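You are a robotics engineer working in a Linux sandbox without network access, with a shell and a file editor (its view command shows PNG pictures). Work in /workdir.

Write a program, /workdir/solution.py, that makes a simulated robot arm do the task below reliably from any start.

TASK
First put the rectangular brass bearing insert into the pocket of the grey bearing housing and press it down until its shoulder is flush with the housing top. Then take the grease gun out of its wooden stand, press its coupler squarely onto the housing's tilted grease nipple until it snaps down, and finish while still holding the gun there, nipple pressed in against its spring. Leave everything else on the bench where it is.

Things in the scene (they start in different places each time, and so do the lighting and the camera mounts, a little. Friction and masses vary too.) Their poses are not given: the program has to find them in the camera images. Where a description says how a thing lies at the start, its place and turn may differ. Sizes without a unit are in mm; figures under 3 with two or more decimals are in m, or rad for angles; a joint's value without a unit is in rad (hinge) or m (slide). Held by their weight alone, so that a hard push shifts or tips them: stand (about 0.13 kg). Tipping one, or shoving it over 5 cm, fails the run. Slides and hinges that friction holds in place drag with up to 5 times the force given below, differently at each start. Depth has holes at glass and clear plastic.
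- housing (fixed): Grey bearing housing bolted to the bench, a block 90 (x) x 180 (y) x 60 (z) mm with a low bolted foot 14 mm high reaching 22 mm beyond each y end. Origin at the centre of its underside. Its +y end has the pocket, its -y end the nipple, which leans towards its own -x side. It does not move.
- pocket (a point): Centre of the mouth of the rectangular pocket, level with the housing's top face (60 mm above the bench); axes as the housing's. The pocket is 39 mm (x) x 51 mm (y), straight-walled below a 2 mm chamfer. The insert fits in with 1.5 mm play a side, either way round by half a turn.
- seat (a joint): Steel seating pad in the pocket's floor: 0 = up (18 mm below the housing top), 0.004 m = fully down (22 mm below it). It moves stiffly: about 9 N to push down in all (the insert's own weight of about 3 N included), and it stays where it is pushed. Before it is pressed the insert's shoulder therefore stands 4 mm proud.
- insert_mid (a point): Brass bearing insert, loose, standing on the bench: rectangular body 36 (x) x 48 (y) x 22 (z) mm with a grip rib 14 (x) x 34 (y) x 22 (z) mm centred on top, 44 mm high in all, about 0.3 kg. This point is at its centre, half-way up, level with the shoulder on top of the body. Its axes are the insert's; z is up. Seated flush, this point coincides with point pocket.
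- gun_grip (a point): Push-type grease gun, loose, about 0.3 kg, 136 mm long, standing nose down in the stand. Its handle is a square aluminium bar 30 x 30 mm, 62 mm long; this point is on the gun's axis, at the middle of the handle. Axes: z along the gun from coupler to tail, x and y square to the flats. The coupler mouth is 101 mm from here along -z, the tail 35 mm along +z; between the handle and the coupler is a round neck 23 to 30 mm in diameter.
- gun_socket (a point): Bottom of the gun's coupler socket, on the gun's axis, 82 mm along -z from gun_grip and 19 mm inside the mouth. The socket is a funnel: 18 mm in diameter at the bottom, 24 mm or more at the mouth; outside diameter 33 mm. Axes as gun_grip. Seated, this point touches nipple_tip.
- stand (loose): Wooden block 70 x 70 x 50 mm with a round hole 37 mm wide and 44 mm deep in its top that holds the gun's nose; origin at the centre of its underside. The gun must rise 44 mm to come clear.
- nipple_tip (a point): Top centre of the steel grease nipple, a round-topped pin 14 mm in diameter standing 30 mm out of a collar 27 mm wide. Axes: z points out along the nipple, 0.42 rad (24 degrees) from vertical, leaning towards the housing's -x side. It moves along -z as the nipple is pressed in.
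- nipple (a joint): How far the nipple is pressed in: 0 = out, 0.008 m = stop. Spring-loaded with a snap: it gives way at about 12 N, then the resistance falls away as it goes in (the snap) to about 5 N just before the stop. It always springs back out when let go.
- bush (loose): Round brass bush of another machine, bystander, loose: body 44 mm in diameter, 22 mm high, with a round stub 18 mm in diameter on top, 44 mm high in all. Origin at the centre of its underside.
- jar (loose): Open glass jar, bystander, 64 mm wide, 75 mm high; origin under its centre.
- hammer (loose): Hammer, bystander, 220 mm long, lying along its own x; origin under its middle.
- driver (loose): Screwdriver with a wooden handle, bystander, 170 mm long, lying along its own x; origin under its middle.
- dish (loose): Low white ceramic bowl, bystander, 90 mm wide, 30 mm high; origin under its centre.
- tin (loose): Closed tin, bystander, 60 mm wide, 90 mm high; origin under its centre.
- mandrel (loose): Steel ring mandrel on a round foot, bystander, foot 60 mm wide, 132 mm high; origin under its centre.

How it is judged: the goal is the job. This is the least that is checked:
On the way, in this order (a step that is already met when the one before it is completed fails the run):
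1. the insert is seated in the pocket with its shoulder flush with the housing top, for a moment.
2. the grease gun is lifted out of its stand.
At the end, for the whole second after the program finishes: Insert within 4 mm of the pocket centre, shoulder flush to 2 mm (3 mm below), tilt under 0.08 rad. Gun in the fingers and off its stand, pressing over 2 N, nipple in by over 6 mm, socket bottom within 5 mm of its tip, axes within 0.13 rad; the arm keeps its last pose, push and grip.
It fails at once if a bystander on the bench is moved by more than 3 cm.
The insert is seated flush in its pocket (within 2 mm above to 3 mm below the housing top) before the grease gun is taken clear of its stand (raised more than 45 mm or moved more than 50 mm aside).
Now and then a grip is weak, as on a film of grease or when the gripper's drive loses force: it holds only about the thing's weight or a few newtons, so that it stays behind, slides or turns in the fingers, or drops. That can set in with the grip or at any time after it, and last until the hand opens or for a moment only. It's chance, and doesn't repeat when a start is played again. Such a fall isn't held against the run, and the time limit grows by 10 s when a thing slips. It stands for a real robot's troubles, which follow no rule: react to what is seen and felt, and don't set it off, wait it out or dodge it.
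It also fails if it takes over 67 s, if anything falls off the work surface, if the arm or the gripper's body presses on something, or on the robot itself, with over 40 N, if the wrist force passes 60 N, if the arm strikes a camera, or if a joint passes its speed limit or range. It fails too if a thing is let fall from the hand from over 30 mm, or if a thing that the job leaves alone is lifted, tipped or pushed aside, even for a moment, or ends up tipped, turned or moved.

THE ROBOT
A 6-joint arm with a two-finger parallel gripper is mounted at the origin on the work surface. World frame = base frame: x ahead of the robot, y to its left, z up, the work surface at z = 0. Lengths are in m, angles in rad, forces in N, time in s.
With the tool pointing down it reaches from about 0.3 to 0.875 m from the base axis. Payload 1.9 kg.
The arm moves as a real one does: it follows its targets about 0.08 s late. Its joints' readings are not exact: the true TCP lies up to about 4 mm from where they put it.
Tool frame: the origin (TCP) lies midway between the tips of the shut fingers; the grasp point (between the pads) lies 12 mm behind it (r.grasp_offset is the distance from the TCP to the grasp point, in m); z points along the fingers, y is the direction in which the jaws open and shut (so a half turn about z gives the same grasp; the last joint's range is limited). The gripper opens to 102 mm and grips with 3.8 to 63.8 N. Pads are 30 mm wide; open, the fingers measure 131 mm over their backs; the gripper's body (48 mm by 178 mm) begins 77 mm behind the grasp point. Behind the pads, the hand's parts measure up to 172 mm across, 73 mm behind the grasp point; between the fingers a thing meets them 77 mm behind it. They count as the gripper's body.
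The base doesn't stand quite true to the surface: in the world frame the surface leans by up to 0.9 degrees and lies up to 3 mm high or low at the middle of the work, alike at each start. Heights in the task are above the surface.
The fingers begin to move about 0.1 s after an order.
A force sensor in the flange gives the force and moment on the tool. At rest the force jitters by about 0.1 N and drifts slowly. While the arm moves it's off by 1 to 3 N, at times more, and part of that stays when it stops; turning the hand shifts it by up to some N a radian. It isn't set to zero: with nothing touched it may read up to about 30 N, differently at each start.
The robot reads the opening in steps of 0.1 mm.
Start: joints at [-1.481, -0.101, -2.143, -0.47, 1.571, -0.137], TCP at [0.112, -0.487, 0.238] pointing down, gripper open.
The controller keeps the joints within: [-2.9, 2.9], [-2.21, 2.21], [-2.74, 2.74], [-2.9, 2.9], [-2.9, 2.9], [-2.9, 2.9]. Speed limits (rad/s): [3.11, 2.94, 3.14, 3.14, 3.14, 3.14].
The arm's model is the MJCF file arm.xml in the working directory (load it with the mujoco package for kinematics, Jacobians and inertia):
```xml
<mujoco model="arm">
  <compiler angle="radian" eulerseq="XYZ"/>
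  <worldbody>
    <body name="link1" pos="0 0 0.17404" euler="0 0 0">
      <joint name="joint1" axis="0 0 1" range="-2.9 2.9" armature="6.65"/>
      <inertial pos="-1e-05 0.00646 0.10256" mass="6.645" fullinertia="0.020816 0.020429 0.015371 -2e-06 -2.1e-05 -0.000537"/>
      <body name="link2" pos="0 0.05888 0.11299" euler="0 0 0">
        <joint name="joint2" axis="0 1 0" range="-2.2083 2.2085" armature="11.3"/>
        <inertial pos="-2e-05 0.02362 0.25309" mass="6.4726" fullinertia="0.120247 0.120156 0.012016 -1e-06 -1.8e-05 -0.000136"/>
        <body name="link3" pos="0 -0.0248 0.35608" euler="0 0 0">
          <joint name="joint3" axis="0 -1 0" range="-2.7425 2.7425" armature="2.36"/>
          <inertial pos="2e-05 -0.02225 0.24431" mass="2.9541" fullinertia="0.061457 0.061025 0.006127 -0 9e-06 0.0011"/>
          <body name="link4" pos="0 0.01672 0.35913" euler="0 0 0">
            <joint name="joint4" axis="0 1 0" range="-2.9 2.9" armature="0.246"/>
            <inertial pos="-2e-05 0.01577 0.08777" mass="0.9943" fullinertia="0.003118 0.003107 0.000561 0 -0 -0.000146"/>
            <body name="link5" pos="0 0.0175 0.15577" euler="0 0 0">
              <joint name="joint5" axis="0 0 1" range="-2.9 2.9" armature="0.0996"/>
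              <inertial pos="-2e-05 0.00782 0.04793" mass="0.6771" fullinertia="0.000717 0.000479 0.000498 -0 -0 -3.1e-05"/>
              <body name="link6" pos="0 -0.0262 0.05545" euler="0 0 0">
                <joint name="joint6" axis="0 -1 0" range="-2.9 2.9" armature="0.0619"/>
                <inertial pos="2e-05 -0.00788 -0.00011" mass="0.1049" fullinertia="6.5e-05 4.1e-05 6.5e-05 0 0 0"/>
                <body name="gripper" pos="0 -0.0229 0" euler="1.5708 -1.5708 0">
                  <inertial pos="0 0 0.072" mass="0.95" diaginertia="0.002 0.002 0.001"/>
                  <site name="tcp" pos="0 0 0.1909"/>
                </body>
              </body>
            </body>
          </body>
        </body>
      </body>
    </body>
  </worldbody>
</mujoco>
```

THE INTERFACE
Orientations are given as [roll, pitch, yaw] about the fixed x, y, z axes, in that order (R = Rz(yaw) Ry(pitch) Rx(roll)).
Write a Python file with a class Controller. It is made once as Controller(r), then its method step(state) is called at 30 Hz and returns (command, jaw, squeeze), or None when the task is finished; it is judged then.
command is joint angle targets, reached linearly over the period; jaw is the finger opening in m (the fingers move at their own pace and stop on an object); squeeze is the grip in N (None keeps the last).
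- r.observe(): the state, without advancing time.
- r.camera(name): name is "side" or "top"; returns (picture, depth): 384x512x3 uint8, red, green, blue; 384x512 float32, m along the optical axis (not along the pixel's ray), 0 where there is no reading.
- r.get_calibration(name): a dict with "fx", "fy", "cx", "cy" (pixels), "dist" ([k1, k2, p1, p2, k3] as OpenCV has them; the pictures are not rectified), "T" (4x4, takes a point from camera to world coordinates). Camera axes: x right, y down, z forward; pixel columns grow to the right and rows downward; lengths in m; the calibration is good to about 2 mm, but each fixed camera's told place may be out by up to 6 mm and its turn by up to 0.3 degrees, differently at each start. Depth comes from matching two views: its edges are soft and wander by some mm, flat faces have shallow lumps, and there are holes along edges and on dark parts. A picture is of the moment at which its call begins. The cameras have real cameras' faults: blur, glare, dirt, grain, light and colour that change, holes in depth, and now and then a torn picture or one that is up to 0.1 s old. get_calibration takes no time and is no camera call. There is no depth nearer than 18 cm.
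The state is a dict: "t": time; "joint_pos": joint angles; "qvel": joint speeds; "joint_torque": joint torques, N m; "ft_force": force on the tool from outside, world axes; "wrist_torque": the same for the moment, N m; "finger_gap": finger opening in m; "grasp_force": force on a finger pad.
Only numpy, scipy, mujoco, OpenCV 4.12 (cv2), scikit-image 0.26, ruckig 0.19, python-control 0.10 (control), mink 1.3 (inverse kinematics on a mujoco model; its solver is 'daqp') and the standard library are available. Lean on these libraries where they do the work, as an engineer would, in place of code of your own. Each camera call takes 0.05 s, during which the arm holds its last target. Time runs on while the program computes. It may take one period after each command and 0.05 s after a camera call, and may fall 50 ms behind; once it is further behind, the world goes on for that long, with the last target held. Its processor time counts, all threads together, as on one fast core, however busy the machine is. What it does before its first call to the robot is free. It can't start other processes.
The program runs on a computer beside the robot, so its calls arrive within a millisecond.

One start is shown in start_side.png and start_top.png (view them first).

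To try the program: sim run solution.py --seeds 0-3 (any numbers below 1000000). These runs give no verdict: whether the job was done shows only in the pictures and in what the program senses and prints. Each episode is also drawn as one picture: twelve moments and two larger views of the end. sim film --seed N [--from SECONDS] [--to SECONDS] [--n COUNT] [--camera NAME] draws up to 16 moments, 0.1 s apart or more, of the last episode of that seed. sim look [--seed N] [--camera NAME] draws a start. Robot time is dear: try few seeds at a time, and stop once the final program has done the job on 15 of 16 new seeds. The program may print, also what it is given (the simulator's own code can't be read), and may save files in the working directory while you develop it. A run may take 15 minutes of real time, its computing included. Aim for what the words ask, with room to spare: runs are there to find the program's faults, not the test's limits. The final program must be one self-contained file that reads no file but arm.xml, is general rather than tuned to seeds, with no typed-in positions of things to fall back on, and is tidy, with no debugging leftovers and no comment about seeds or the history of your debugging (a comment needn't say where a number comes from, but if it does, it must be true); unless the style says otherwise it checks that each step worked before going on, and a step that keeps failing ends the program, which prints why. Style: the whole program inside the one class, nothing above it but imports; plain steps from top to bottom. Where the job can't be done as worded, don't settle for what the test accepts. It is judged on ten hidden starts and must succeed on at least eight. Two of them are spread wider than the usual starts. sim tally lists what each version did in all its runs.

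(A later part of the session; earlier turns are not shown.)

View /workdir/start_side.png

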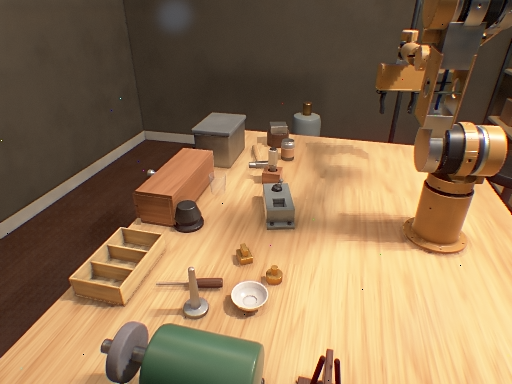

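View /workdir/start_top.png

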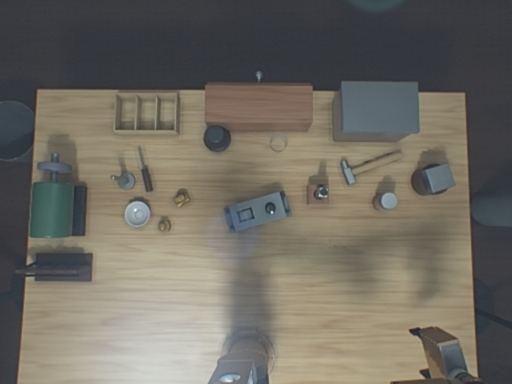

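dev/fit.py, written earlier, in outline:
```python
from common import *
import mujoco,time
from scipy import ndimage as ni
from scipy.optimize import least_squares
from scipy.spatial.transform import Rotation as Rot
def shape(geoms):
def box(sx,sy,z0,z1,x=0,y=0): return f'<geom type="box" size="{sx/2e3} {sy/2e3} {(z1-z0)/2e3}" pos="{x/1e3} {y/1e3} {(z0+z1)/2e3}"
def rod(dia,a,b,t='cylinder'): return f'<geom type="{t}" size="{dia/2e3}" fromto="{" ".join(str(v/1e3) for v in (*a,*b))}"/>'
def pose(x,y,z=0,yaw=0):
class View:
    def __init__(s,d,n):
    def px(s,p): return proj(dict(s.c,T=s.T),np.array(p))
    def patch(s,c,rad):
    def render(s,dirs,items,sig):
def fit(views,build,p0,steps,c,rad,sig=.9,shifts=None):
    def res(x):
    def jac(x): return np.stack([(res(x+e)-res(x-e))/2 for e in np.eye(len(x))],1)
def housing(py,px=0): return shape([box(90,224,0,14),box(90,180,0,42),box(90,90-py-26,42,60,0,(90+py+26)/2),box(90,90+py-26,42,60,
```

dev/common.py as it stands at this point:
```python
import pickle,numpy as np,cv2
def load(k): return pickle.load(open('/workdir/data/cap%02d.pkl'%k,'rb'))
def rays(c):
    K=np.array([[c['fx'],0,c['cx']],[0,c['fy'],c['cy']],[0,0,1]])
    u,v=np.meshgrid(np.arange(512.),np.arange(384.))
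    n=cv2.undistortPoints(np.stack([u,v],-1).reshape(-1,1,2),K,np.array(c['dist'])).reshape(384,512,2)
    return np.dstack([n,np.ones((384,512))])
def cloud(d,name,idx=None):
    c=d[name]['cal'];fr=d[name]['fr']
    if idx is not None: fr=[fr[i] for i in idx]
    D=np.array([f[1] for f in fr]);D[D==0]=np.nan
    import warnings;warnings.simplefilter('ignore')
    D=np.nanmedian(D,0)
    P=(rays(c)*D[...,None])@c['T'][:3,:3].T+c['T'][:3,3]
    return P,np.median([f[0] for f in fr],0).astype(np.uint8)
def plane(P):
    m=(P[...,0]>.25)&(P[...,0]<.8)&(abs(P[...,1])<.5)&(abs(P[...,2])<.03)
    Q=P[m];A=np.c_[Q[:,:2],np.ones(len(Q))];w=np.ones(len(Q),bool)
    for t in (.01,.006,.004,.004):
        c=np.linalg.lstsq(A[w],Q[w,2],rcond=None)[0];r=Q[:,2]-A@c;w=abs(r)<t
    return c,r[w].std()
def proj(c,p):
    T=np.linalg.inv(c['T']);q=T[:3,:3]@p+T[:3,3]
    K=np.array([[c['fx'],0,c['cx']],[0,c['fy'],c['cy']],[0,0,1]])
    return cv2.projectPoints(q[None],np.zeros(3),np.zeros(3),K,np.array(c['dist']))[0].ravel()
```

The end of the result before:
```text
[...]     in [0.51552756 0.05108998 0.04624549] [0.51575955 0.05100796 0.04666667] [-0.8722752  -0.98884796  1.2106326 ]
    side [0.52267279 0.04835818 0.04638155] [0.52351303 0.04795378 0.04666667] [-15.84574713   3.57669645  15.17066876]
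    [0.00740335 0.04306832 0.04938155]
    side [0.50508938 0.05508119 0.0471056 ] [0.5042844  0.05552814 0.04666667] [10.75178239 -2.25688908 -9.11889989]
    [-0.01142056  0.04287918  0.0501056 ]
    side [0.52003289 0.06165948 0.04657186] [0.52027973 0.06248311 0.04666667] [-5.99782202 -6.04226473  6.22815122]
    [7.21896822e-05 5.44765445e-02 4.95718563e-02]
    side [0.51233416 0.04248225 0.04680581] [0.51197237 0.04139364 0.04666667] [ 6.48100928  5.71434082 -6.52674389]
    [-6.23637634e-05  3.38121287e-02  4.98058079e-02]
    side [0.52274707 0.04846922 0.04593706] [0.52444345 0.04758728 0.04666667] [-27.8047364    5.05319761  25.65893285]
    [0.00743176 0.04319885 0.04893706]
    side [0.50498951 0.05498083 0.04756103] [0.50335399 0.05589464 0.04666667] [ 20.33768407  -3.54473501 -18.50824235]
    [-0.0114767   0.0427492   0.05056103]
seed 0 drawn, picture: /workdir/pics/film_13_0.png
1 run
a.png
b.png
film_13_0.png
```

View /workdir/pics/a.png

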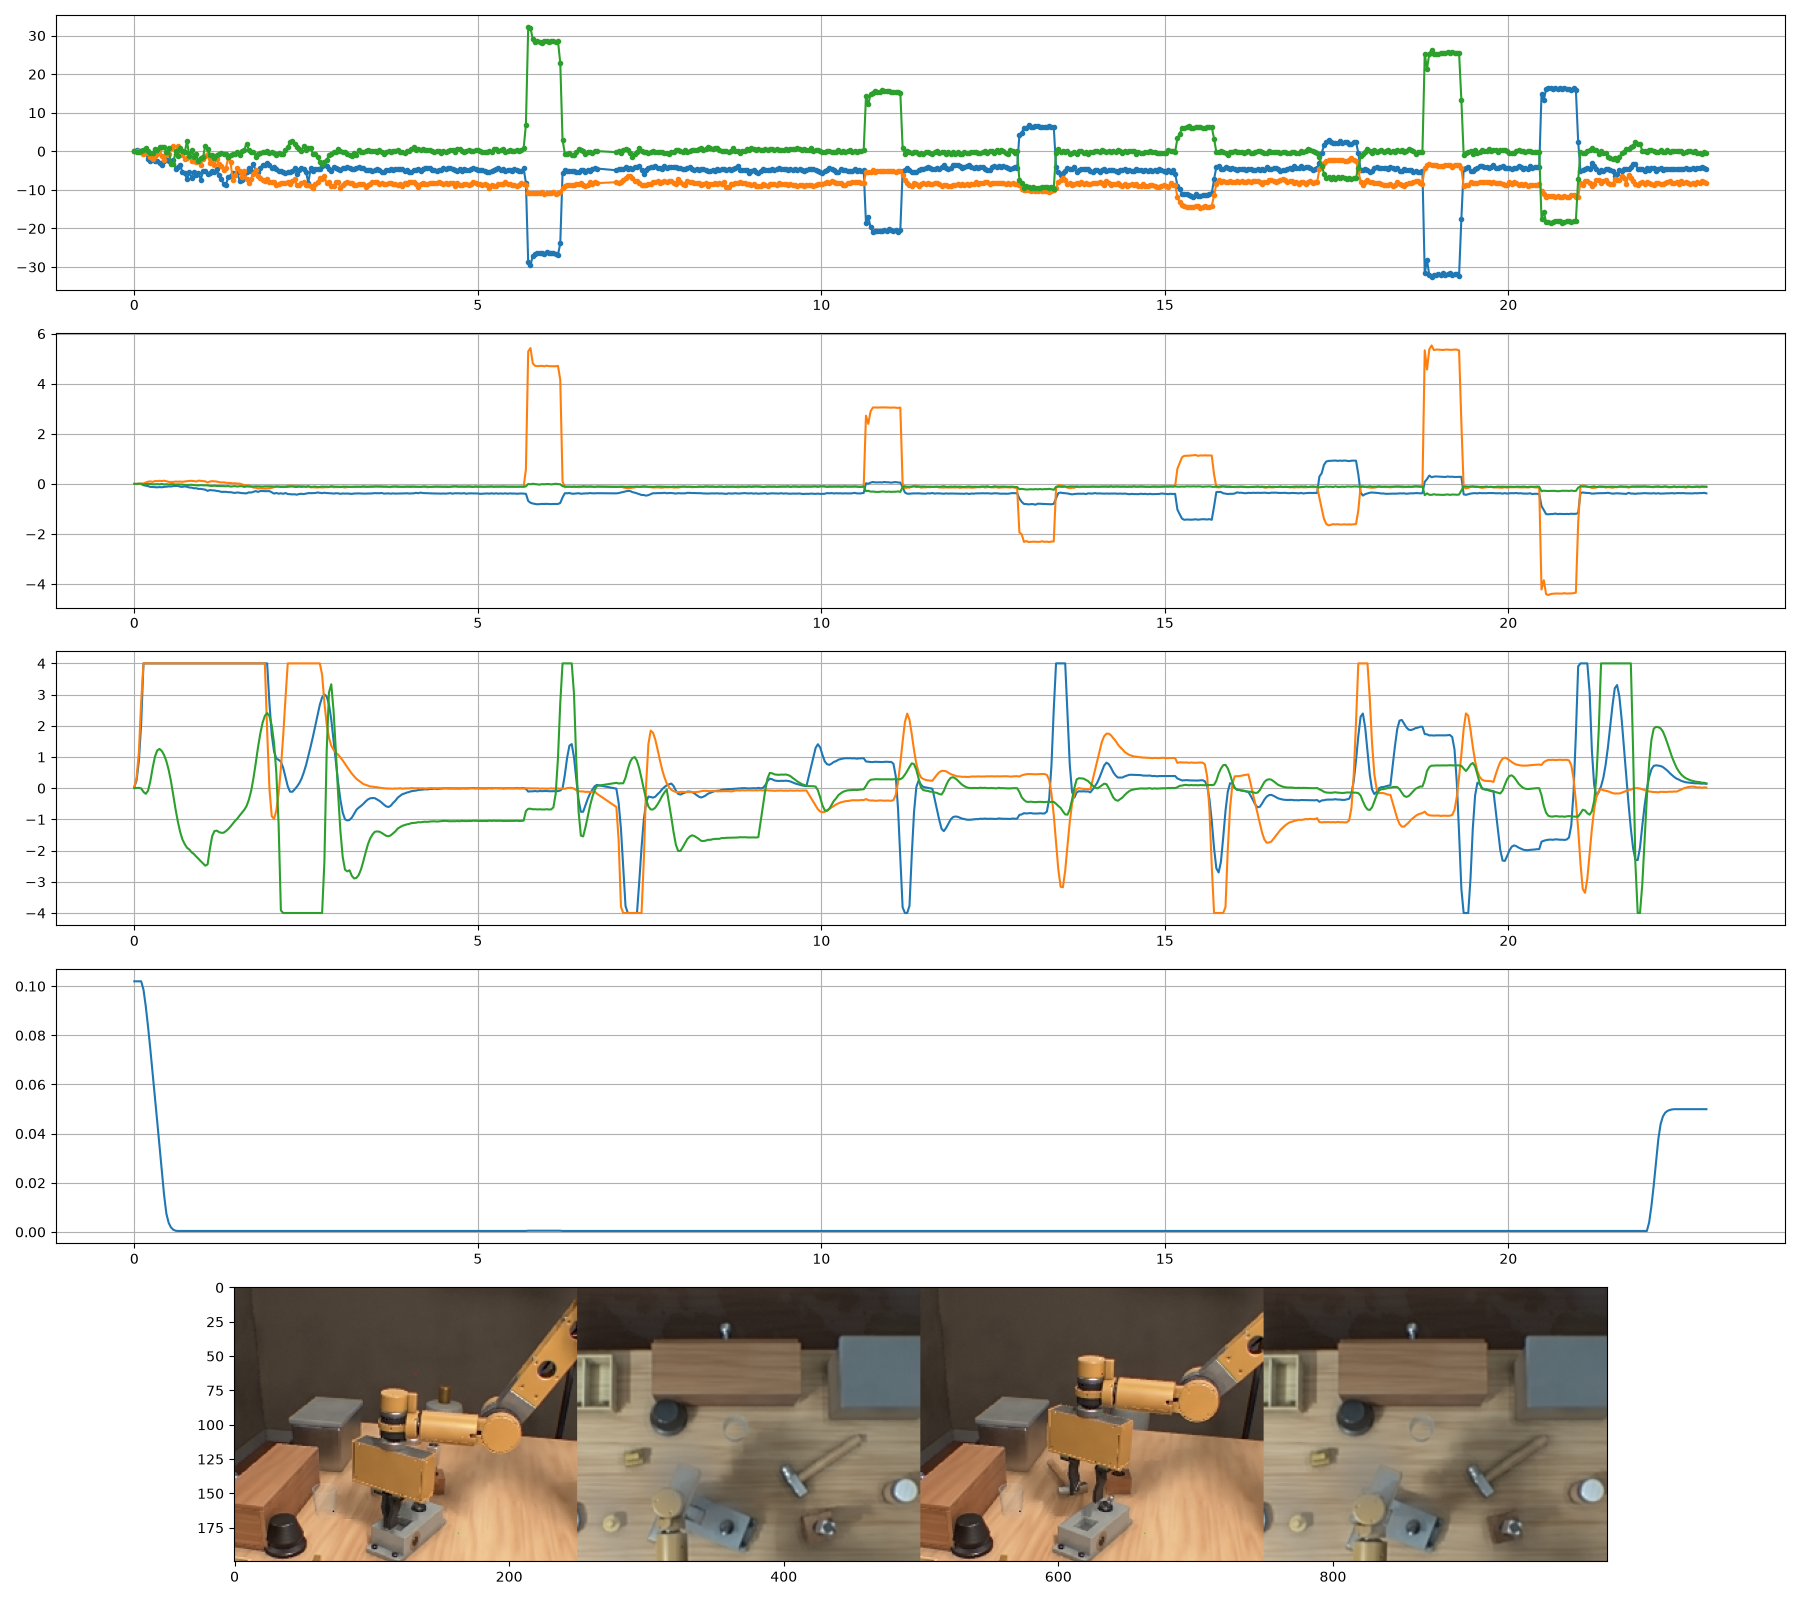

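```bash
cd /workdir/dev; cat > fit2.py <<'E'
from fit import *
np.set_printoptions(precision=1,suppress=True,linewidth=220)
HS=housing(43)
def misfit(views,items,c,rad):
    out=[]
    for v in views:
        a,D,_=v.patch(np.array(c),rad);z=v.render(a,items,.9);m=(v.render(a,[],.9)-z>.003)&np.isfinite(D)
        out.append(np.minimum(abs(z-D)[m],.02).mean()*1e3)
    return np.array(out)
for k in range(12):
    d=load(k);vs=[View(d,n) for n in('top','side')];h0=hinit(vs[0])
    hs=[fit([v],lambda p:[(HS,pose(p[0],p[1],0,p[2]))],h0,[.001,.001,.015],[h0[0],h0[1],.04],.125)[0] for v in vs];h=np.mean(hs,0)
    for v,a in zip(vs,hs):
        s=np.r_[(h-a)[:2],0];v.T[:3,3]+=s;v.P+=s
    v=vs[0];P=v.P;H=P[...,2];rr=np.hypot(P[...,0],P[...,1]);reach=(rr>.28)&(rr<.88)&(P[...,0]>0)
    L,n=ni.label((H>.03)&reach);print('seed',k)
    for i in range(1,n+1):
        m=L==i
        if not(6<m.sum()<120 and H[m].max()<.055):continue
        c=P[m].mean(0);r=[]
        for S in(INS,BUSH):
            b=lambda p:[(S,pose(p[0],p[1],0,p[2]))]
            y=min(np.arange(0,3.1,.39),key=lambda y:misfit(vs,b([c[0],c[1],y]),c,.04).sum())
            p,_=fit(vs,b,[c[0],c[1],y],[.001,.001,.05],c-[0,0,.015],.04);r.append((p,misfit(vs,b(p),c,.04)))
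        s=''
        if r[0][1].sum()<r[1][1].sum() and r[0][1].sum()<8:
            p=r[0][0];b=lambda p:[(INS,pose(p[0],p[1],0,p[2]))]
            s=[(fit([w],b,p,[.001,.001,.05],c-[0,0,.015],.04)[0]-p)*[1e3,1e3,57] for w in vs]
            dd=np.hypot(P[...,0]-p[0],P[...,1]-p[1]);L2,_=ni.label(H>.016);own=L2==L2[m][0]
            s+=[round(dd[(H>.016)&(dd>.036)].min()*1e3)]
        print('  ',m.sum(),r[0][0]*[1e3,1e3,57.3],r[0][1],r[1][1],s)
    L,n=ni.label((H>.11)&reach)
    for i in range(1,n+1):
        m=L==i
        if not(20<m.sum()<200 and H[m].max()<.16):continue
        c=np.median(P[m],0);c[2]=.07
        b=lambda p:[(STAND,pose(p[0],p[1],0,p[2])),(GUN,pose(p[0],p[1],.107,p[2]))]
        y=min(np.arange(0,1.5,.26),key=lambda y:misfit(vs,b([c[0],c[1],y]),c,.075).sum())
        p,_=fit(vs,b,[c[0],c[1],y],[.001,.001,.03],c,.075)
        b2=lambda q:[(STAND,pose(p[0],p[1],0,p[2])),(GUN,pose(q[0],q[1],q[3],q[2]))]
        print('   gun',m.sum(),p*[1e3,1e3,57.3],misfit(vs,b(p),c,.075),[(fit([w],b2,[*p,.107],[.001,.001,.1,.001],c,.075)[0]-[*p,.107])*[1e3,1e3,57,1e3] for w in vs],[(fit([w],b,p,[.001,.001,.03],c,.075)[0]-p)*[1e3,1e3,57] for w in vs])
E
OMP_NUM_THREADS=1 python fit2.py | sed 's/array//g'
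```

View /workdir/pics/film_13_0.png

```text
seed 0
   55 [662.3 208.8   7. ] [3.9 3.4] [7.9 6.1] [([ 1.6, -0.2,  1. ]), ([-0.7, -0.1,  0.8]), 95]
   24 [494.3 267.6   0.3] [6.3 6.9] [2.7 2. ] 
   7 [474.8 605.2  81.6] [ 8.6 20. ] [ 9.3 20. ] 
   8 [453.2 605.2  89.9] [ 8.4 20. ] [ 9.3 20. ] 
   gun 90 [ 480.7 -263.    11.4] [5.6 7. ] [([ -0.8,   0.4, -31. ,  -2. ]), ([ 1.6, -2.1,  8.2, -0.8])] [([-1.1, -0.1,  0.6]), ([ 1.2, -0.2,  0.3])]
seed 1
   48 [654.7 310.  136.1] [2.5 2. ] [5.8 5.9] [([ 1.6,  0.5, -0.9]), ([-0.3,  0.1,  1. ]), 79]
   17 [514.2 612.7  94. ] [ 9.3 20. ] [10.4 20. ] 
   19 [436.2 288.3  17.2] [7.5 7.3] [3.4 3.2] 
   gun 82 [ 506.3 -317.7   65.8] [5.9 9.1] [([ -1.4,  -1.6, -22.3,  -5.5]), ([ 2.6,  0.3, -7.5, -1.6])] [([-1.5, -0.2, -2.1]), ([0.9, 0.8, 1.1])]
   gun 21 [310.3 604.5   3.3] [14.3 16.8] [([-0.6,  2.3,  4.8, -3. ]), ([ -2.7, -14.3,  40.4, -26.9])] [([-0.1,  0.7,  1.3]), ([-1.2,  2.3,  8.9])]
seed 2
   34 [644.6 225.8  21.8] [7.1 5.8] [2.5 3.2] 
   42 [534.4 313.   94.4] [3.3 2.5] [5.7 6.4] [([-1.2,  0.6, -1.1]), ([ 0.3, -0.6,  1.4]), 52]
   7 [496.  607.8  80. ] [ 9.5 20. ] [10.5 20. ] 
   gun 83 [ 523.  -378.1   69.8] [5.2 7.9] [([ 0.2, -0.6,  5.5, -2.6]), ([0., 0., 0., 0.])] [([-0.2,  0.1, -0.4]), ([0., 0., 0.])]
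seed 3
   27 [640.8 291.8  53.9] [6.5 7.1] [4.8 2.3] 
   51 [500.5 351.6  69.3] [3.1 2.9] [6.7 8. ] [([ 2.8, -0.7, -1.8]), ([-0.9,  0.2, -1. ]), 65]
   gun 29 [643.1 629.2  83.9] [17.  17.3] [([-0. , -4.5, -8.3, 13.4]), ([-4.4, 10.3,  3.7, 19.8])] [([  7.5,  60.7, -38.3]), ([ 0. , -0.5,  1.5])]
   gun 88 [ 482.1 -318.6   72.7] [4.1 7.5] [([-0.2,  0.8, -0.6, -0.7]), ([ 0.6, -5.6,  1.6,  1. ])] [([-0.3,  0.1, -0.2]), ([ 0.4, -1.6, -1.9])]
seed 4
   25 [594.4 239.9  17.2] [7.3 6. ] [2.6 2.3] 
   40 [527.9 314.6  88.1] [3.1 3.4] [6.  6.3] [([ 0.3, -0.3,  0.3]), ([-0.2,  0.4,  0.4]), 82]
   9 [485.2 609.7  83.5] [ 8.6 20. ] [ 9.8 20. ] 
   gun 93 [ 515.7 -361.3   -3.7] [5.4 7.1] [([ 0.1, -0. ,  0. , -0. ]), ([-0.3,  0.4, -7.9, -1.2])] [([0., 0., 0.]), ([0., 0., 0.])]
seed 5
   41 [692.2 185.2 129.9] [2.5 3.2] [4.7 6.2] [([0.5, 0.8, 0.7]), ([-0.1, -0.8,  0.5]), 53]
   27 [495.1 292.2  88. ] [6.3 8.1] [4.5 3.2] 
   gun 88 [ 497.9 -284.1   64.7] [5.7 9.8] [([  2.4,  -0.7, -21.4,  -0.7]), ([-0. , -0.5,  1.4, -1.1])] [([ 0. , -0.3,  1. ]), ([-0.1,  0.1, -0. ])]
seed 6
   8 [563.9 611.2  95.6] [ 7.9 20. ] [ 8. 20.] 
   44 [557.  323.9  50.3] [5.1 2.3] [5.8 6. ] [([-2.9, -1.5, -2.2]), ([ 0.5, -0.2, -0. ]), 80]
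   28 [431.2 304.4  -0.8] [5.8 6.5] [1.8 2.3] 
   gun 90 [ 523.  -381.5   -9.2] [5.1 8.4] [([ 1.6,  1. , 16.9,  0.9]), ([-0.1, -0.4, -2.5, -0.8])] [([ 0.1,  0.4, -0.4]), ([-0.2, -2.2, -3. ])]
   gun 28 [297.6 638.   79.7] [14.9 18.4] [([ -4.5,  11.2,   5. , -21.3]), ([ -1.1, -42.5,  23.4, -46.8])] [([-0.3,  0.4,  1.3]), ([-0. , -8.2, 24.5])]
seed 7
   7 [565.9 601.8  88.7] [ 8.1 20. ] [ 8.3 20. ] 
   24 [573.6 248.3   2.1] [5.9 6.1] [2.9 1.9] 
   12 [555.6 602.3  89. ] [ 9.2 20. ] [10.4 20. ] 
   45 [488.7 363.3  41.1] [4.7 2.1] [5.6 5.8] [([-2.2, -1.4,  6.7]), ([0.2, 0.2, 0.1]), 65]
   7 [472.  600.2  85.3] [ 8.9 20. ] [ 9.5 20. ] 
   20 [440.9 603.5  84.4] [ 9. 20.] [10.1 20. ] 
   gun 32 [644.6 631.7  82.1] [17.1 17.5] [([ 0. , -6.4, 38.8, 13.1]), ([-3.3, 10. ,  0.7, 21.3])] [([ 10.1,  50.7, -50.9]), ([-0.5,  0.4,  1.3])]
   gun 81 [ 493.  -290.5   79.7] [5.5 8.4] [([-0.7,  0.8, -4. , -1. ]), ([  0.7,   1.5, -12.4,   5.6])] [([-0.1,  0.1,  3. ]), ([ 0.4, -1. , -3.1])]
seed 8
   25 [616.3 298.2 112.9] [6.4 8.2] [3.5 2.9] 
   50 [442.8 349.   62.1] [3.5 2.5] [5.3 7.8] [([ 2.1,  0.8, -0.8]), ([-0.3, -0.5, -3.1]), 68]
   gun 21 [642.6 640.6  84.7] [17.1 17.4] [([  0.8, -10.1,  33.5,  11.9]), ([-0.8, 10.2,  2.8, 20.8])] [([  3.7,  49.2, -35.4]), ([-0.2,  0.8, -1. ])]
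   gun 90 [ 517.  -342.8   16.7] [4.6 7. ] [([ 0.7,  1.3, -5.5, -0.4]), ([ 0.1, -0.9,  8.6,  2. ])] [([ 0.1,  0.6, -0.2]), ([-0. , -2.7,  1.1])]
seed 9
   40 [590.8 294.5 122.6] [3.8 2.8] [5.4 5.9] [([ 2. , -1.4, -0.5]), ([-0.6,  0.9, -0. ]), 63]
   7 [457.1 610.2  90.4] [ 9.2 20. ] [ 9.4 20. ] 
   31 [395.  322.7  -0.5] [4.9 5.9] [2.8 2.2] 
   gun 86 [ 469.1 -310.9   21. ] [6.8 8.3] [([ -3.4,  -0.6, -25.2,  -1.5]), ([ 4.8,  2.3, -3.8,  0.1])] [([-2.3,  0.1,  0.5]), ([3.1, 0.1, 2.5])]
seed 10
   20 [620.8 280.5  20.5] [7.6 6. ] [4.3 2.2] 
   8 [569.9 614.5  86.7] [ 7.5 20. ] [ 8.2 20. ] 
   42 [531.9 250.   73.2] [2.5 2.2] [6.6 7.6] [([ 0.7,  1. , -2.3]), ([-0.1, -0.8, -0.4]), 79]
   gun 81 [ 451.8 -270.6   17.8] [4.5 7.5] [([-0.9, -0.4, -8.2, -2.9]), ([ 1.3, -3.2,  6.3, -2.8])] [([-0.5,  0.1,  1.7]), ([ 0., -0., -0.])]
seed 11
   23 [661.4 246.9  43.8] [5.3 6.5] [2.1 2.5] 
   47 [465.5 352.8  96.8] [2.2 3.6] [6.3 5.6] [([-1.3, -0.3,  2.7]), ([0.5, 0.6, 2.2]), 74]
   gun 28 [641.1 639.8  81.2] [17.4 17.3] [([-0.4, -8. , 43.3, 16. ]), ([-2. ,  7.5,  3.6, 21.5])] [([ 16.3,  51.8, -36.9]), ([-0.2,  0.6, -1.4])]
   gun 92 [ 399.7 -355.3   69.3] [4.2 7.5] [([-1.1, -0.2, -3.7, -1.6]), ([ 2. , -0.5,  3.8, -1. ])] [([-0.7,  0.2, -0. ]), ([ 1.6, -1.2,  0.4])]
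```

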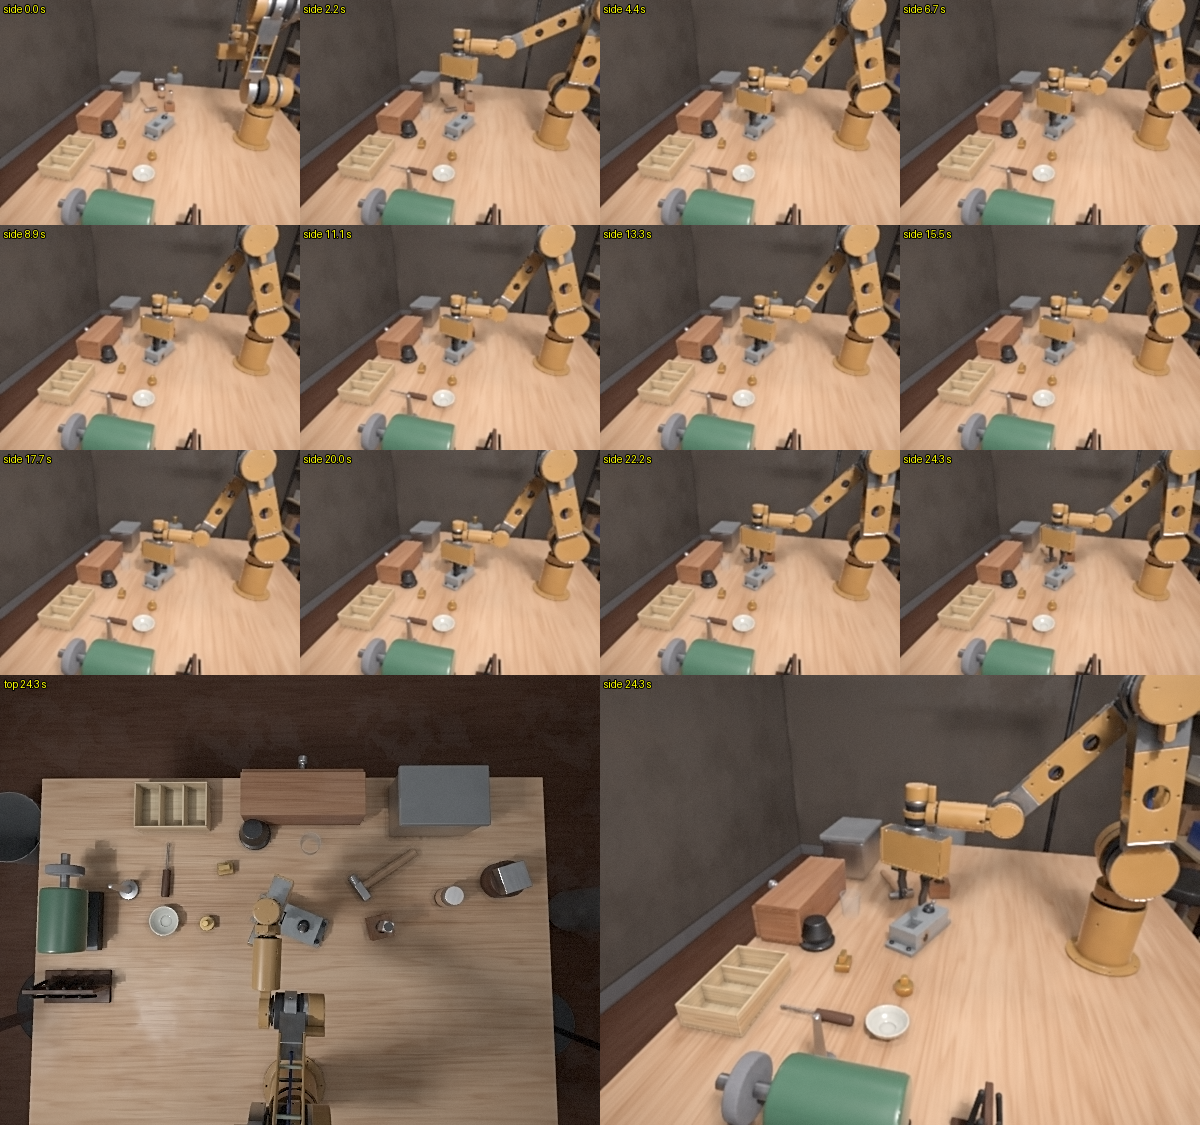

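```bash
cd /workdir; cat > solution.py <<'E'
from collections import deque
from itertools import product
from types import SimpleNamespace

import cv2
import mink
import mujoco
import numpy as np
from ruckig import InputParameter, Ruckig, Trajectory
from scipy import ndimage
from scipy.optimize import least_squares
from scipy.spatial.transform import Rotation


class Controller:
    """Seats the bearing insert, then presses the grease gun onto the nipple.

    Things are found by fitting models of them to both depth pictures. The pocket is then felt
    with the fingertips, which takes out the error between the cameras and the arm. Poses are 4x4
    matrices in the bench frame, whose plane z = 0 is the work surface.
    """

    DT = 1 / 30
    DOWN = np.array([0.0, 0.0, -1.0])
    MAX_JOINT_SPEED = 2.4
    TRAVEL_HEIGHT = 0.20
    HOUSING_TOP = 0.060
    POCKET_SIZE = (0.039, 0.051)
    FINGERTIPS_SIZE = (0.020, 0.030)
    NIPPLE_LEAN = 0.42
    GUN_STANDING = 0.107
    GUN_SOCKET = 0.082
    GUN_MOUTH = 0.101
    SQUEEZE = 60.0

    class Setback(Exception):
        """A step did not work; the message says why."""

    def __init__(self, r):
        self.r = r
        model = mujoco.MjModel.from_xml_path("arm.xml")
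        self.commanded = mink.Configuration(model)
        self.measured = mink.Configuration(model)
        self.tcp_task = mink.FrameTask("tcp", "site", position_cost=1.0, orientation_cost=0.3)
        self.limits = [mink.ConfigurationLimit(model, min_distance_from_limits=0.03)]
        self.make_shapes()
        self.cameras = [self.make_camera(name) for name in ("top", "side")]
        self.forces = deque(maxlen=4)
        self.jaw, self.squeeze = 0.1, self.SQUEEZE
        self.held_width = None
        self.steps = self.job()

    def step(self, state):
        self.state = state
        self.forces.append(np.array(state["ft_force"]))
        try:
            next(self.steps)
        except StopIteration:
            print("Done: the insert is flush and the gun is held on the nipple.")
            return None
        except self.Setback as setback:
            print(f"Stopped: {setback}.")
            return None
        return self.joints, self.jaw, self.squeeze

    # ---------------------------------------------------------------- the job

    def job(self):
        self.joints = np.array(self.state["joint_pos"])
        self.commanded.update(self.joints)
        self.survey()
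        self.target = self.hand()
        yield from self.feel_pocket()
        yield from self.pick_insert()
        yield from self.lower_insert()
        yield from self.press_insert()
        yield from self.pick_gun()
        yield from self.press_gun()

    def survey(self):
        """Level both cameras on the bench, bring them to agree, and find everything."""
        self.look(frames=4)
        self.level_cameras()
        self.find_housing()
        self.insert = self.find_insert()
        self.find_gun_in_stand()

    def feel_pocket(self):
        """Touch the housing's top and the pocket's walls; shift the bench frame to match."""
        self.jaw = 0.0
        above = self.hand_pose(self.pocket @ self.pose(yaw=np.pi / 2))
        across, along = self.pocket[:3, 0], self.pocket[:3, 1]
        yield from self.travel(self.moved(above, 0.033 * along - 0.014 * self.DOWN))
        top = yield from self.touch(self.DOWN, 0.030)
        if top is None:
            raise self.Setback("the housing's top was not felt where it was seen")
        above[2, 3] = top[2] + 0.003
        yield from self.move(self.moved(self.target, -0.002 * self.DOWN), settle=0)

        for x, y in sorted(product((0, -0.011, 0.011), repeat=2), key=np.linalg.norm):
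            yield from self.move(self.moved(above, x * across + y * along))
            if (yield from self.touch(self.DOWN, 0.010)) is None:
                break
        else:
            raise self.Setback("the fingertips did not find their way into the pocket")

        for axis, size, tips in zip((across, along), self.POCKET_SIZE, self.FINGERTIPS_SIZE):
            yield from self.centre_between_walls(axis, size - tips)
        felt = np.append(self.target[:2, 3], top[2])
        shift = felt - self.pocket[:3, 3]
        self.bench = self.bench @ self.pose(*shift)
        self.target = self.moved(self.target, -shift)

    def centre_between_walls(self, axis, play):
        for _ in range(3):
            first = yield from self.touch(axis, play + 0.003, speed=0.012)
            if first is None:
                break
            yield from self.move(self.moved(self.target, -(play - 0.005) * axis), 0.08)
            second = yield from self.touch(-axis, 0.008, speed=0.012)
            if second is not None and abs((first - second) @ axis - play) < 0.002:
                offset = ((first + second) / 2 - self.target[:3, 3]) @ axis
                yield from self.move(self.moved(self.target, offset * axis))
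                return
        raise self.Setback("the pocket's walls were not felt where they should be")

    def pick_insert(self):
        """Centre the insert by pinching its rib's ends, then grip the rib's sides."""
        rib = self.insert @ self.pose(z=0.026)
        pinch = self.hand_pose(rib)
        yield from self.travel(self.moved(pinch, -0.03 * self.DOWN), jaw=0.052)
        yield from self.move(pinch, 0.1)
        yield from self.grip(0.034, 15.0)
        yield from self.release(0.050)
        yield from self.move(self.hand_pose(rib @ self.pose(yaw=np.pi / 2)))
        yield from self.grip(0.014, self.SQUEEZE)

    def lower_insert(self):
        above = self.hand_pose(self.pocket @ self.pose(z=0.030, yaw=np.pi / 2))
        yield from self.travel(above, height=above[2, 3] + 0.012, speed=0.3)
        yield from self.push(self.DOWN, 0.028, 6.0, speed=0.012)
        print("lowered", self.hand()[2, 3])

    def press_insert(self):
        yield from self.release(0.018)
        depth = self.hand()[2, 3] - self.HOUSING_TOP
        yield from self.push(self.DOWN, depth - 0.0003, 50.0, speed=0.008)
        print("pressed", self.hand()[2, 3])
        yield from self.move(self.moved(self.hand(), -0.004 * self.DOWN), 0.03)
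        yield from self.release(0.04)

    def pick_gun(self):
        grasp = self.hand_pose(self.gun @ self.pose(z=-0.008), quarters=True, like=self.pocket @ self.pose(yaw=np.pi / 2))
        yield from self.travel(self.moved(grasp, -0.055 * self.DOWN), jaw=0.07)
        yield from self.move(grasp, 0.15)
        yield from self.grip(0.030, self.SQUEEZE)
        yield from self.move(self.moved(grasp, -0.115 * self.DOWN), 0.2)
        self.look()

    def press_gun(self):
        out = self.nipple[:3, 2]
        seated = self.hand_pose(self.nipple @ self.pose(z=self.GUN_SOCKET - 0.008, yaw=np.pi / 2))
        yield from self.move(self.moved(seated, 0.033 * out), 0.3, settle=0.3)
        self.look()
        yield from self.push(-out, 0.050, 22.0, speed=0.012)
        print("gun", (self.hand()[:3, 3] - seated[:3, 3]) @ self.nipple[:3, :3])
        self.look()

    # ---------------------------------------------------------------- moving and feeling

    @staticmethod
    def pose(x=0.0, y=0.0, z=0.0, yaw=0.0, pitch=0.0, roll=0.0):
        result = np.eye(4)
        result[:3, :3] = Rotation.from_euler("xyz", (roll, pitch, yaw)).as_matrix()
        result[:3, 3] = x, y, z
        return result

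    @staticmethod
    def moved(pose, offset):
        result = pose.copy()
        result[:3, 3] += offset
        return result

    def hand(self):
        """The TCP's pose as the joints read it."""
        self.measured.update(self.state["joint_pos"])
        tcp = self.measured.get_transform_frame_to_world("tcp", "site").as_matrix()
        return np.linalg.solve(self.bench, tcp)

    def force(self):
        return np.mean(self.forces, axis=0)

    def coordinates(self, pose):
        """A hand pose as position, lean from straight down, and yaw within the wrist's range."""
        lean = Rotation.align_vectors(pose[:3, 2], self.DOWN)[0]
        x_axis = lean.inv().apply(pose[:3, 0])
        bearing = np.arctan2(pose[1, 3], pose[0, 3])
        twist = (np.arctan2(x_axis[1], x_axis[0]) - bearing + np.pi) % (2 * np.pi) - np.pi
        return np.r_[pose[:3, 3], lean.as_rotvec()[:2], bearing + twist]

    def from_coordinates(self, c):
        result = self.pose(*c[:3], yaw=c[5], roll=np.pi)
        result[:3, :3] = Rotation.from_rotvec([c[3], c[4], 0.0]).as_matrix() @ result[:3, :3]
        return result

    def hand_pose(self, frame, quarters=False, like=None):
        """The hand pointing along a frame's -z, jaws along its y, with the wrist least turned."""
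        turns = np.arange(0, 2 * np.pi - 0.1, np.pi / 2 if quarters else np.pi)
        options = [frame @ self.pose(yaw=turn, roll=np.pi) for turn in turns]
        now = self.coordinates(self.target if like is None else self.hand_pose(like))[5]

        def effort(option):
            x, y, *_, yaw = self.coordinates(option)
            return abs(yaw - now) + 10 * (abs(yaw - np.arctan2(y, x)) > 2.4)

        return min(options, key=effort)

    def command(self, pose):
        """Send the hand to a nearby pose, in one period unless a joint would be too fast."""
        self.target = pose
        self.tcp_task.set_target(mink.SE3.from_matrix(self.bench @ pose))
        for _ in range(3):
            change = mink.solve_ik(self.commanded, [self.tcp_task], 1.0, "daqp", 1e-6, limits=self.limits)
            self.commanded.integrate_inplace(change, 1.0)
        goal = self.commanded.q
        periods = 1 + int(np.abs(goal - self.joints).max() / (self.MAX_JOINT_SPEED * self.DT))
        for self.joints in np.linspace(self.joints, goal, periods + 1)[1:]:
            yield

    def wait(self, seconds):
        for _ in range(round(seconds / self.DT)):
            yield

    def move(self, goal, speed=0.5, settle=0.2):
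        """Move the hand along a straight line."""
        plan, path = InputParameter(6), Trajectory(6)
        plan.current_position = self.coordinates(self.target)
        plan.target_position = self.coordinates(goal)
        plan.max_velocity = [speed] * 3 + [1.0, 1.0, 2.0]
        plan.max_acceleration = [1.5] * 3 + [4.0, 4.0, 8.0]
        plan.max_jerk = [12.0] * 3 + [30.0, 30.0, 60.0]
        plan.synchronization = type(plan.synchronization).Phase
        Ruckig(6).calculate(plan, path)
        for t in np.arange(self.DT, path.duration + self.DT, self.DT):
            yield from self.command(self.from_coordinates(path.at_time(min(t, path.duration))[0]))
        yield from self.wait(settle)

    def travel(self, goal, height=TRAVEL_HEIGHT, speed=0.5, jaw=None):
        """Go up, across and down to the goal."""
        up, over = self.target.copy(), goal.copy()
        up[2, 3], over[2, 3] = max(height, up[2, 3]), max(height, over[2, 3])
        yield from self.move(up, speed, settle=0)
        if jaw is not None:
            self.jaw = jaw
        yield from self.move(over, speed, settle=0)
        yield from self.move(goal, speed, settle=0.3)

    def touch(self, direction, reach, speed=0.009):
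        """Creep until something is felt, and draw back. Returns where, or None if nothing is."""
        zero = self.force()
        for _ in range(round(reach / (speed * self.DT))):
            yield from self.command(self.moved(self.target, direction * speed * self.DT))
            if (zero - self.forces[-1]) @ direction > 4.0:
                contact = self.hand()[:3, 3]
                yield from self.command(self.moved(self.target, -0.002 * direction))
                yield from self.wait(0.1)
                return contact
        yield from self.wait(0.1)
        return None

    def push(self, direction, reach, limit, speed):
        """Advance, giving way sideways, until the reach is used up or the limit force is borne."""
        zero, start = self.force(), self.hand()[:3, 3]
        history = deque(maxlen=12)
        for _ in range(round(8.0 / self.DT)):
            force = self.forces[-1] - zero
            along = -force @ direction
            sideways = force + along * direction
            advance = (self.hand()[:3, 3] - start) @ direction
            history.append(advance)
            stalled = len(history) == history.maxlen and advance - history[0] < 0.0002
            if advance >= reach or (stalled and along > 0.8 * limit):
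                return
            load = np.linalg.norm(force)
            forward = speed if load < 3.0 else min(speed, 0.00025 * (limit - load))
            aside = 0.0003 * sideways * (np.linalg.norm(sideways) > 1.5)
            yield from self.command(self.moved(self.target, (forward * direction + aside) * self.DT))

    def grip(self, width, squeeze):
        self.jaw, self.squeeze = 0.0, squeeze
        gaps = deque(maxlen=3)
        yield from self.wait(0.15)
        for _ in range(45):
            gaps.append(self.state["finger_gap"])
            if len(gaps) == gaps.maxlen and np.ptp(gaps) < 0.00025:
                break
            yield
        print("grip", gaps[-1], self.state["grasp_force"])

    def release(self, opening):
        self.jaw = opening
        yield from self.wait(0.35)

    # ---------------------------------------------------------------- seeing

    @staticmethod
    def shape(boxes=(), rods=(), pins=()):
        """A model to cast rays at. Boxes: (x0, x1, y0, y1, z0, z1); rods, pins: (diameter, z0, z1); mm."""
        spec = mujoco.MjSpec()
        for box in boxes:
            low, high = np.reshape(box, (3, 2)).T / 1000
            spec.worldbody.add_geom(type=mujoco.mjtGeom.mjGEOM_BOX, pos=(low + high) / 2, size=(high - low) / 2)
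        for kind, parts in ((mujoco.mjtGeom.mjGEOM_CYLINDER, rods), (mujoco.mjtGeom.mjGEOM_CAPSULE, pins)):
            for diameter, low, high in np.reshape(parts, (-1, 3)) / 1000:
                spec.worldbody.add_geom(type=kind, fromto=(0, 0, low, 0, 0, high), size=(diameter / 2, 0, 0))
        model = spec.compile()
        data = mujoco.MjData(model)
        mujoco.mj_forward(model, data)
        return model, data

    def make_shapes(self):
        self.housing_shape = self.shape([(-45, 45, -90, 90, 0, 60), (-45, 45, -112, 112, 0, 14)])
        self.pocket_shape = self.shape([(-45, -20, -90, 45, -60, 0), (20, 45, -90, 45, -60, 0),
                                        (-45, 45, -90, -26, -60, 0), (-45, 45, 26, 45, -60, 0),
                                        (-45, 45, -90, 45, -60, -18)])
        self.nipple_shape = self.shape(rods=[(27, -50, -30)], pins=[(14, -30, -7)])
        self.insert_shape = self.shape([(-18, 18, -24, 24, 0, 22), (-7, 7, -17, 17, 22, 44)])
        self.bush_shape = self.shape(rods=[(44, 0, 22), (18, 22, 44)])
        self.stand_shape = self.shape([(-35, 35, -35, 35, 0, 50)])
        self.gun_shape = self.shape([(-15, 15, -15, 15, -31, 31)], [(24, 31, 35), (26, -75, -31), (33, -101, -75)])

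    def make_camera(self, name):
        c = self.r.get_calibration(name)
        matrix = np.array([[c["fx"], 0, c["cx"]], [0, c["fy"], c["cy"]], [0, 0, 1]])
        pixels = np.dstack(np.meshgrid(np.arange(512.0), np.arange(384.0)))
        flat = cv2.undistortPoints(pixels.reshape(-1, 1, 2), matrix, np.array(c["dist"]))
        rays = np.dstack([flat.reshape(pixels.shape), np.ones(pixels.shape[:2])])
        return SimpleNamespace(name=name, matrix=matrix, dist=np.array(c["dist"]), rays=rays, pose=np.array(c["T"]))

    def look(self, frames=3):
        """Take the median of a few depth pictures from each camera; holes become NaN."""
        for camera in self.cameras:
            stack = np.sort([self.r.camera(camera.name)[1] for _ in range(frames)], axis=0)
            holes = (stack == 0).sum(axis=0, keepdims=True)
            middle = np.concatenate([holes + frames - 1, np.minimum(holes + frames, 2 * frames - 1)]) // 2
            camera.depth = np.take_along_axis(stack, middle, axis=0).mean(axis=0)
            camera.depth[holes[0] == frames] = np.nan

    @staticmethod
    def points(camera):
        return (camera.rays * camera.depth[..., None]) @ camera.pose[:3, :3].T + camera.pose[:3, 3]

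    @staticmethod
    def within_reach(points):
        radius = np.hypot(points[..., 0], points[..., 1])
        return (radius > 0.25) & (radius < 0.875) & (points[..., 0] > 0.1)

    def level_cameras(self):
        """Fit the bench in each camera and put that camera into the bench frame."""
        frames = []
        for camera in self.cameras:
            cloud = self.points(camera)[::3, ::3]
            cloud = cloud[self.within_reach(cloud) & (np.abs(cloud[..., 2]) < 0.03)]
            basis = np.c_[cloud[:, :2], np.ones(len(cloud))]
            plane = np.array([0.0, 0.0, np.median(cloud[:, 2])])
            for band in (0.012, 0.006, 0.004):
                flat = np.abs(basis @ plane - cloud[:, 2]) < band
                plane = np.linalg.lstsq(basis[flat], cloud[flat, 2], rcond=None)[0]
            frames.append((0, 0, plane[2], 0, -plane[0], plane[1]))
            camera.pose = np.linalg.solve(self.pose(*frames[-1]), camera.pose)
        self.bench = self.pose(*np.mean(frames, axis=0))

    def blobs(self, low, high, least, most):
        """The top camera's points, for each patch that rises above low but not above high."""
        cloud = self.points(self.cameras[0])
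        labels, _ = ndimage.label((cloud[..., 2] > low) & self.within_reach(cloud))
        patches = [cloud[box][labels[box] == i + 1] for i, box in enumerate(ndimage.find_objects(labels))]
        return [p for p in patches if least <= len(p) <= most and np.percentile(p[:, 2], 98) < high]

    def windows(self, centre, radius, cameras=None):
        """What each camera sees around a point: rays at twice the resolution, and depth."""
        result = []
        for camera in cameras or self.cameras:
            local = (centre - camera.pose[:3, 3]) @ camera.pose[:3, :3]
            pixel = cv2.projectPoints(local, np.zeros(3), np.zeros(3), camera.matrix, camera.dist)[0].ravel()
            u, v = np.clip(pixel, 0, (511, 383)).astype(int)
            half = int(radius * camera.matrix[0, 0] / local[2]) + 2
            box = np.s_[max(v - half, 0):v + half + 1, max(u - half, 0):u + half + 1]
            rays = cv2.resize(camera.rays[box] @ camera.pose[:3, :3].T, None, fx=2, fy=2)
            result.append(SimpleNamespace(eye=camera.pose[:3, 3], rays=rays, depth=camera.depth[box]))
        return result

    @staticmethod
    def render(window, scene):
        """The soft-edged depth picture that a list of (shape, pose) on the bench would give."""
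        rays = window.rays.reshape(-1, 3)
        depth = -window.eye[2] / np.minimum(rays[:, 2], -0.01)
        geom, distance = np.empty(len(rays), np.int32), np.empty(len(rays))
        for (model, data), pose in scene:
            eye = (window.eye - pose[:3, 3]) @ pose[:3, :3]
            mujoco.mj_multiRay(model, data, eye, (rays @ pose[:3, :3]).ravel(), None, True, -1,
                               geom, distance, None, len(rays), 10.0)
            depth = np.where(distance > 0, np.minimum(distance, depth), depth)
        depth = cv2.resize(depth.reshape(window.rays.shape[:2]), None, fx=0.5, fy=0.5, interpolation=cv2.INTER_AREA)
        return cv2.GaussianBlur(depth, (0, 0), 0.9)

    def misfit(self, windows, scene):
        """Mean depth error over the pixels that the scene covers."""
        errors = []
        for window in windows:
            depth = self.render(window, scene)
            covered = (self.render(window, []) - depth > 0.003) & np.isfinite(window.depth)
            errors.append(np.minimum(np.abs(depth - window.depth)[covered], 0.02))
        errors = np.concatenate(errors)
        return errors.mean() if len(errors) else 0.02

    def fit(self, windows, scene_of, guesses, steps):
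        """Refine the best of some guesses at a scene's parameters. Returns them and the misfit."""
        guess = np.array(min(guesses, key=lambda p: self.misfit(windows, scene_of(p))))

        def errors(x):
            scene = scene_of(guess + x * steps)
            return 1000 * np.concatenate([np.nan_to_num(self.render(w, scene) - w.depth).ravel() for w in windows])

        def slopes(x):
            return np.stack([errors(x + e) - errors(x - e) for e in np.eye(len(x)) / 2], axis=1)

        result = least_squares(errors, np.zeros(len(guess)), slopes, loss="cauchy", f_scale=5.0,
                               max_nfev=8, xtol=0.02, ftol=0.001)
        best = guess + result.x * steps
        return best, self.misfit(windows, scene_of(best))

    def find_housing(self):
        """Find the housing, its pocket and its nipple, and make the cameras agree on its place."""
        def oddness(patch):
            sides = np.sqrt(12 * np.linalg.eigvalsh(np.cov(patch[:, :2].T)))
            return np.abs(sides - (0.09, 0.18)).sum() + 3 * abs(np.median(patch[:, 2]) - self.HOUSING_TOP)

        def housing_at(p):
            return [(self.housing_shape, self.pose(p[0], p[1], yaw=p[2]))]

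        patch = min(self.blobs(0.035, 0.16, 600, 3000), key=oddness, default=None)
        if patch is None or oddness(patch) > 0.08:
            raise self.Setback("the housing was not found")
        centre = patch.mean(axis=0)
        tip = patch[np.argsort(patch[:, 2])[-5:]].mean(axis=0)
        axis = np.linalg.eigh(np.cov(patch[:, :2].T))[1][:, 1]
        axis *= np.sign(axis @ (centre - tip)[:2])
        guess = (*centre[:2], np.arctan2(-axis[0], axis[1]))
        fits = [self.fit([w], housing_at, [guess], (0.002, 0.002, 0.02))[0]
                for w in self.windows(centre + 0.02 * self.DOWN, 0.125)]
        agreed = np.mean(fits, axis=0)
        for camera, own in zip(self.cameras, fits):
            camera.pose[:2, 3] += (agreed - own)[:2]
        self.housing = self.pose(agreed[0], agreed[1], yaw=agreed[2])

        def pocket_at(p):
            return [(self.pocket_shape, self.housing @ self.pose(p[0], p[1], self.HOUSING_TOP))]

        def nipple_at(p):
            return housing_at(agreed) + [(self.nipple_shape, self.housing @ self.pose(*p, pitch=-self.NIPPLE_LEAN))]

        half = (self.housing @ (0, 0.045, self.HOUSING_TOP, 1))[:3]
        guesses = [(0, y) for y in np.arange(0.025, 0.065, 0.005)]
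        self.pocket = pocket_at(self.fit(self.windows(half, 0.036), pocket_at, guesses, 0.002)[0])[0][1]
        guess = (tip - self.housing[:3, 3]) @ self.housing[:3, :3]
        guesses = [guess + (x, 0, z) for x in (0, -0.005) for z in (0, 0.006, 0.012)]
        self.nipple = nipple_at(self.fit(self.windows(tip, 0.036), nipple_at, guesses, 0.002)[0])[1][1]

    def find_insert(self):
        """The small patch that the insert's model explains best, and better than the bush's."""
        def insert_at(p):
            return [(self.insert_shape, self.pose(p[0], p[1], yaw=p[2]))]

        def bush_at(p):
            return [(self.bush_shape, self.pose(*p))]

        found = []
        for patch in self.blobs(0.030, 0.056, 15, 150):
            x, y, _ = patch.mean(axis=0)
            windows = self.windows(np.array([x, y, 0.022]), 0.04)
            guesses = [(x, y, yaw) for yaw in np.arange(8) * np.pi / 8]
            best, misfit = self.fit(windows, insert_at, guesses, (0.002, 0.002, 0.1))
            as_bush = self.fit(windows, bush_at, [(x, y)], 0.002)[1]
            if misfit < min(0.007, as_bush):
                found.append((misfit, insert_at(best)[0][1]))
        if not found:
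            raise self.Setback("the insert was not found")
        return min(found, key=lambda f: f[0])[1]

    def find_gun_in_stand(self):
        def both_at(p):
            stand = self.pose(p[0], p[1], yaw=p[2])
            return [(self.stand_shape, stand), (self.gun_shape, stand @ self.pose(z=self.GUN_STANDING))]

        found = []
        for patch in self.blobs(0.11, 0.16, 35, 250):
            x, y, _ = np.median(patch, axis=0)
            guesses = [(x, y, yaw) for yaw in np.arange(6) * np.pi / 12]
            found.append(self.fit(self.windows(np.array([x, y, 0.07]), 0.075), both_at, guesses, (0.002, 0.002, 0.06)))
        best, misfit = min(found, key=lambda f: f[1], default=(None, np.inf))
        if misfit > 0.012:
            raise self.Setback("the grease gun was not found in its stand")
        (_, self.stand), (_, self.gun) = both_at(best)
E
cat > dev/wrap.py <<'E'

import pickle as _pk, os as _os, sys as _sys
_Base=Controller
class Controller(_Base):
    def __init__(s,r):
        s._log=[];s._looks=[];super().__init__(r)
    def _where(s):
        g=s.steps;n=[]
        while g is not None and hasattr(g,'gi_code'): n.append(g.gi_code.co_name);g=g.gi_yieldfrom
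        return n
    def look(s,*a,**k):
        super().look(*a,**k)
        s._looks.append(dict(t=s.state['t'],depth=[c.depth.copy() for c in s.cameras],pose=[c.pose.copy() for c in s.cameras],hand=s.hand() if hasattr(s,'bench') else None,gap=s.state['finger_gap'],rgb=[None,None]))
    def step(s,st):
        try: out=super().step(st)
        except Exception:
            import traceback;traceback.print_exc(file=_sys.stdout);out=None
        if out is not None:
            s._log.append(dict(st,where=s._where(),target=s.target.copy(),hand=s.hand(),q=np.array(out[0]),jaw=out[1]))
        else:
            k=len([f for f in _os.listdir('data') if f.startswith('run')])
            _pk.dump(dict(log=s._log,looks=s._looks,cal=[s.r.get_calibration(n) for n in('top','side')],**{a:getattr(s,a,None) for a in('bench','housing','pocket','nipple','insert','gun','stand')}),open('data/run%03d.pkl'%k,'wb'));print('log',k)
        return out
E
cat > dev/off.py <<'E'
import sys,time;sys.path.insert(0,'/workdir');sys.path.insert(0,'/workdir/dev')
from common import *
from solution import Controller
np.set_printoptions(precision=1,suppress=True,linewidth=200)
class R:
    grasp_offset=.0115
    def __init__(s,d):s.d=d;s.i=0
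    def get_calibration(s,n):return s.d[n]['cal']
    def camera(s,n):s.i+=1;return s.d[n]['fr'][s.i%6]
def xyz(T):return np.r_[T[:3,3]*1e3,np.degrees(np.arctan2(T[1,0],T[0,0]))]
if __name__=='__main__':
  for k in range(12):
    c=Controller(R(load(k)));t=time.process_time();c.survey();H=np.linalg.inv(c.housing)
    print(k,round(time.process_time()-t,2),xyz(c.housing),xyz(H@c.pocket)[:2],xyz(H@c.nipple)[:3],xyz(c.insert),xyz(c.gun))
E
OMP_NUM_THREADS=1 python dev/off.py
```

```text
0 0.9 [500.1  11.    0.  -21.7] [ 0.  44.2] [-19.1 -43.2 103.3] [662.5 208.4   0.    6.1] [ 481.2 -262.5  107.    12.1]
1 0.9 [511.8 -84.    0.  -18. ] [ 0.6 44.3] [-17.6 -46.9 101.9] [654.6 309.9   0.  136. ] [ 506.3 -317.6  107.    66.5]
2 1.17 [585.9 -39.4   0.    4. ] [-0.1 43. ] [-18.8 -45.9 103.3] [534.5 312.8   0.   95.9] [ 523.  -378.   107.    71.6]
3 1.28 [526.8 110.9   0.  -19.3] [ 0.1 44.2] [-18.5 -45.  101.1] [500.5 351.4   0.   69.3] [ 482.1 -318.5  107.    73.5]
4 1.06 [630.2  43.8   0.   21.5] [ 0.4 44.2] [-18.9 -45.3 104.3] [528.1 314.5   0.   87.9] [ 516.3 -361.7  107.    -3.7]
5 0.83 [516.7 -92.8   0.   -9.9] [ 0. 44.] [-19.  -42.1 106.6] [692.  185.4   0.  130.9] [ 498.  -284.   107.    64.4]
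6 0.84 [447.2 -73.6   0.   -4.9] [-1.  44.5] [-19.9 -46.1 102. ] [557.3 323.6   0.   51.1] [ 523.2 -381.6  107.    -9.5]
7 0.92 [486.3  21.5   0.   12.8] [-0.7 44.4] [-15.8 -44.7 101.6] [488.1 363.8   0.   41.2] [ 493.6 -291.   107.    81.1]
8 0.78 [565.5 119.4   0.  -12.2] [-0.6 44.2] [-18.4 -45.2 103.2] [442.8 348.9   0.   60.9] [ 517.2 -343.   107.    17.7]
9 0.84 [491.8  88.9   0.   13. ] [ 1.4 44.9] [-16.9 -42.7 100.3] [590.6 294.7   0.  123. ] [ 468.8 -310.6  107.    22.3]
10 0.76 [585.3 -35.3   0.  -16.1] [ 0.5 44.6] [-15.7 -45.9  99.4] [531.8 249.8   0.   72.8] [ 451.5 -271.   107.    18.6]
11 0.82 [534.4 -47.9   0.  -21.4] [ 0.3 45.7] [-18.  -44.6 101.6] [465.5 352.9   0.   99.4] [ 399.9 -355.1  107.    70.1]
```

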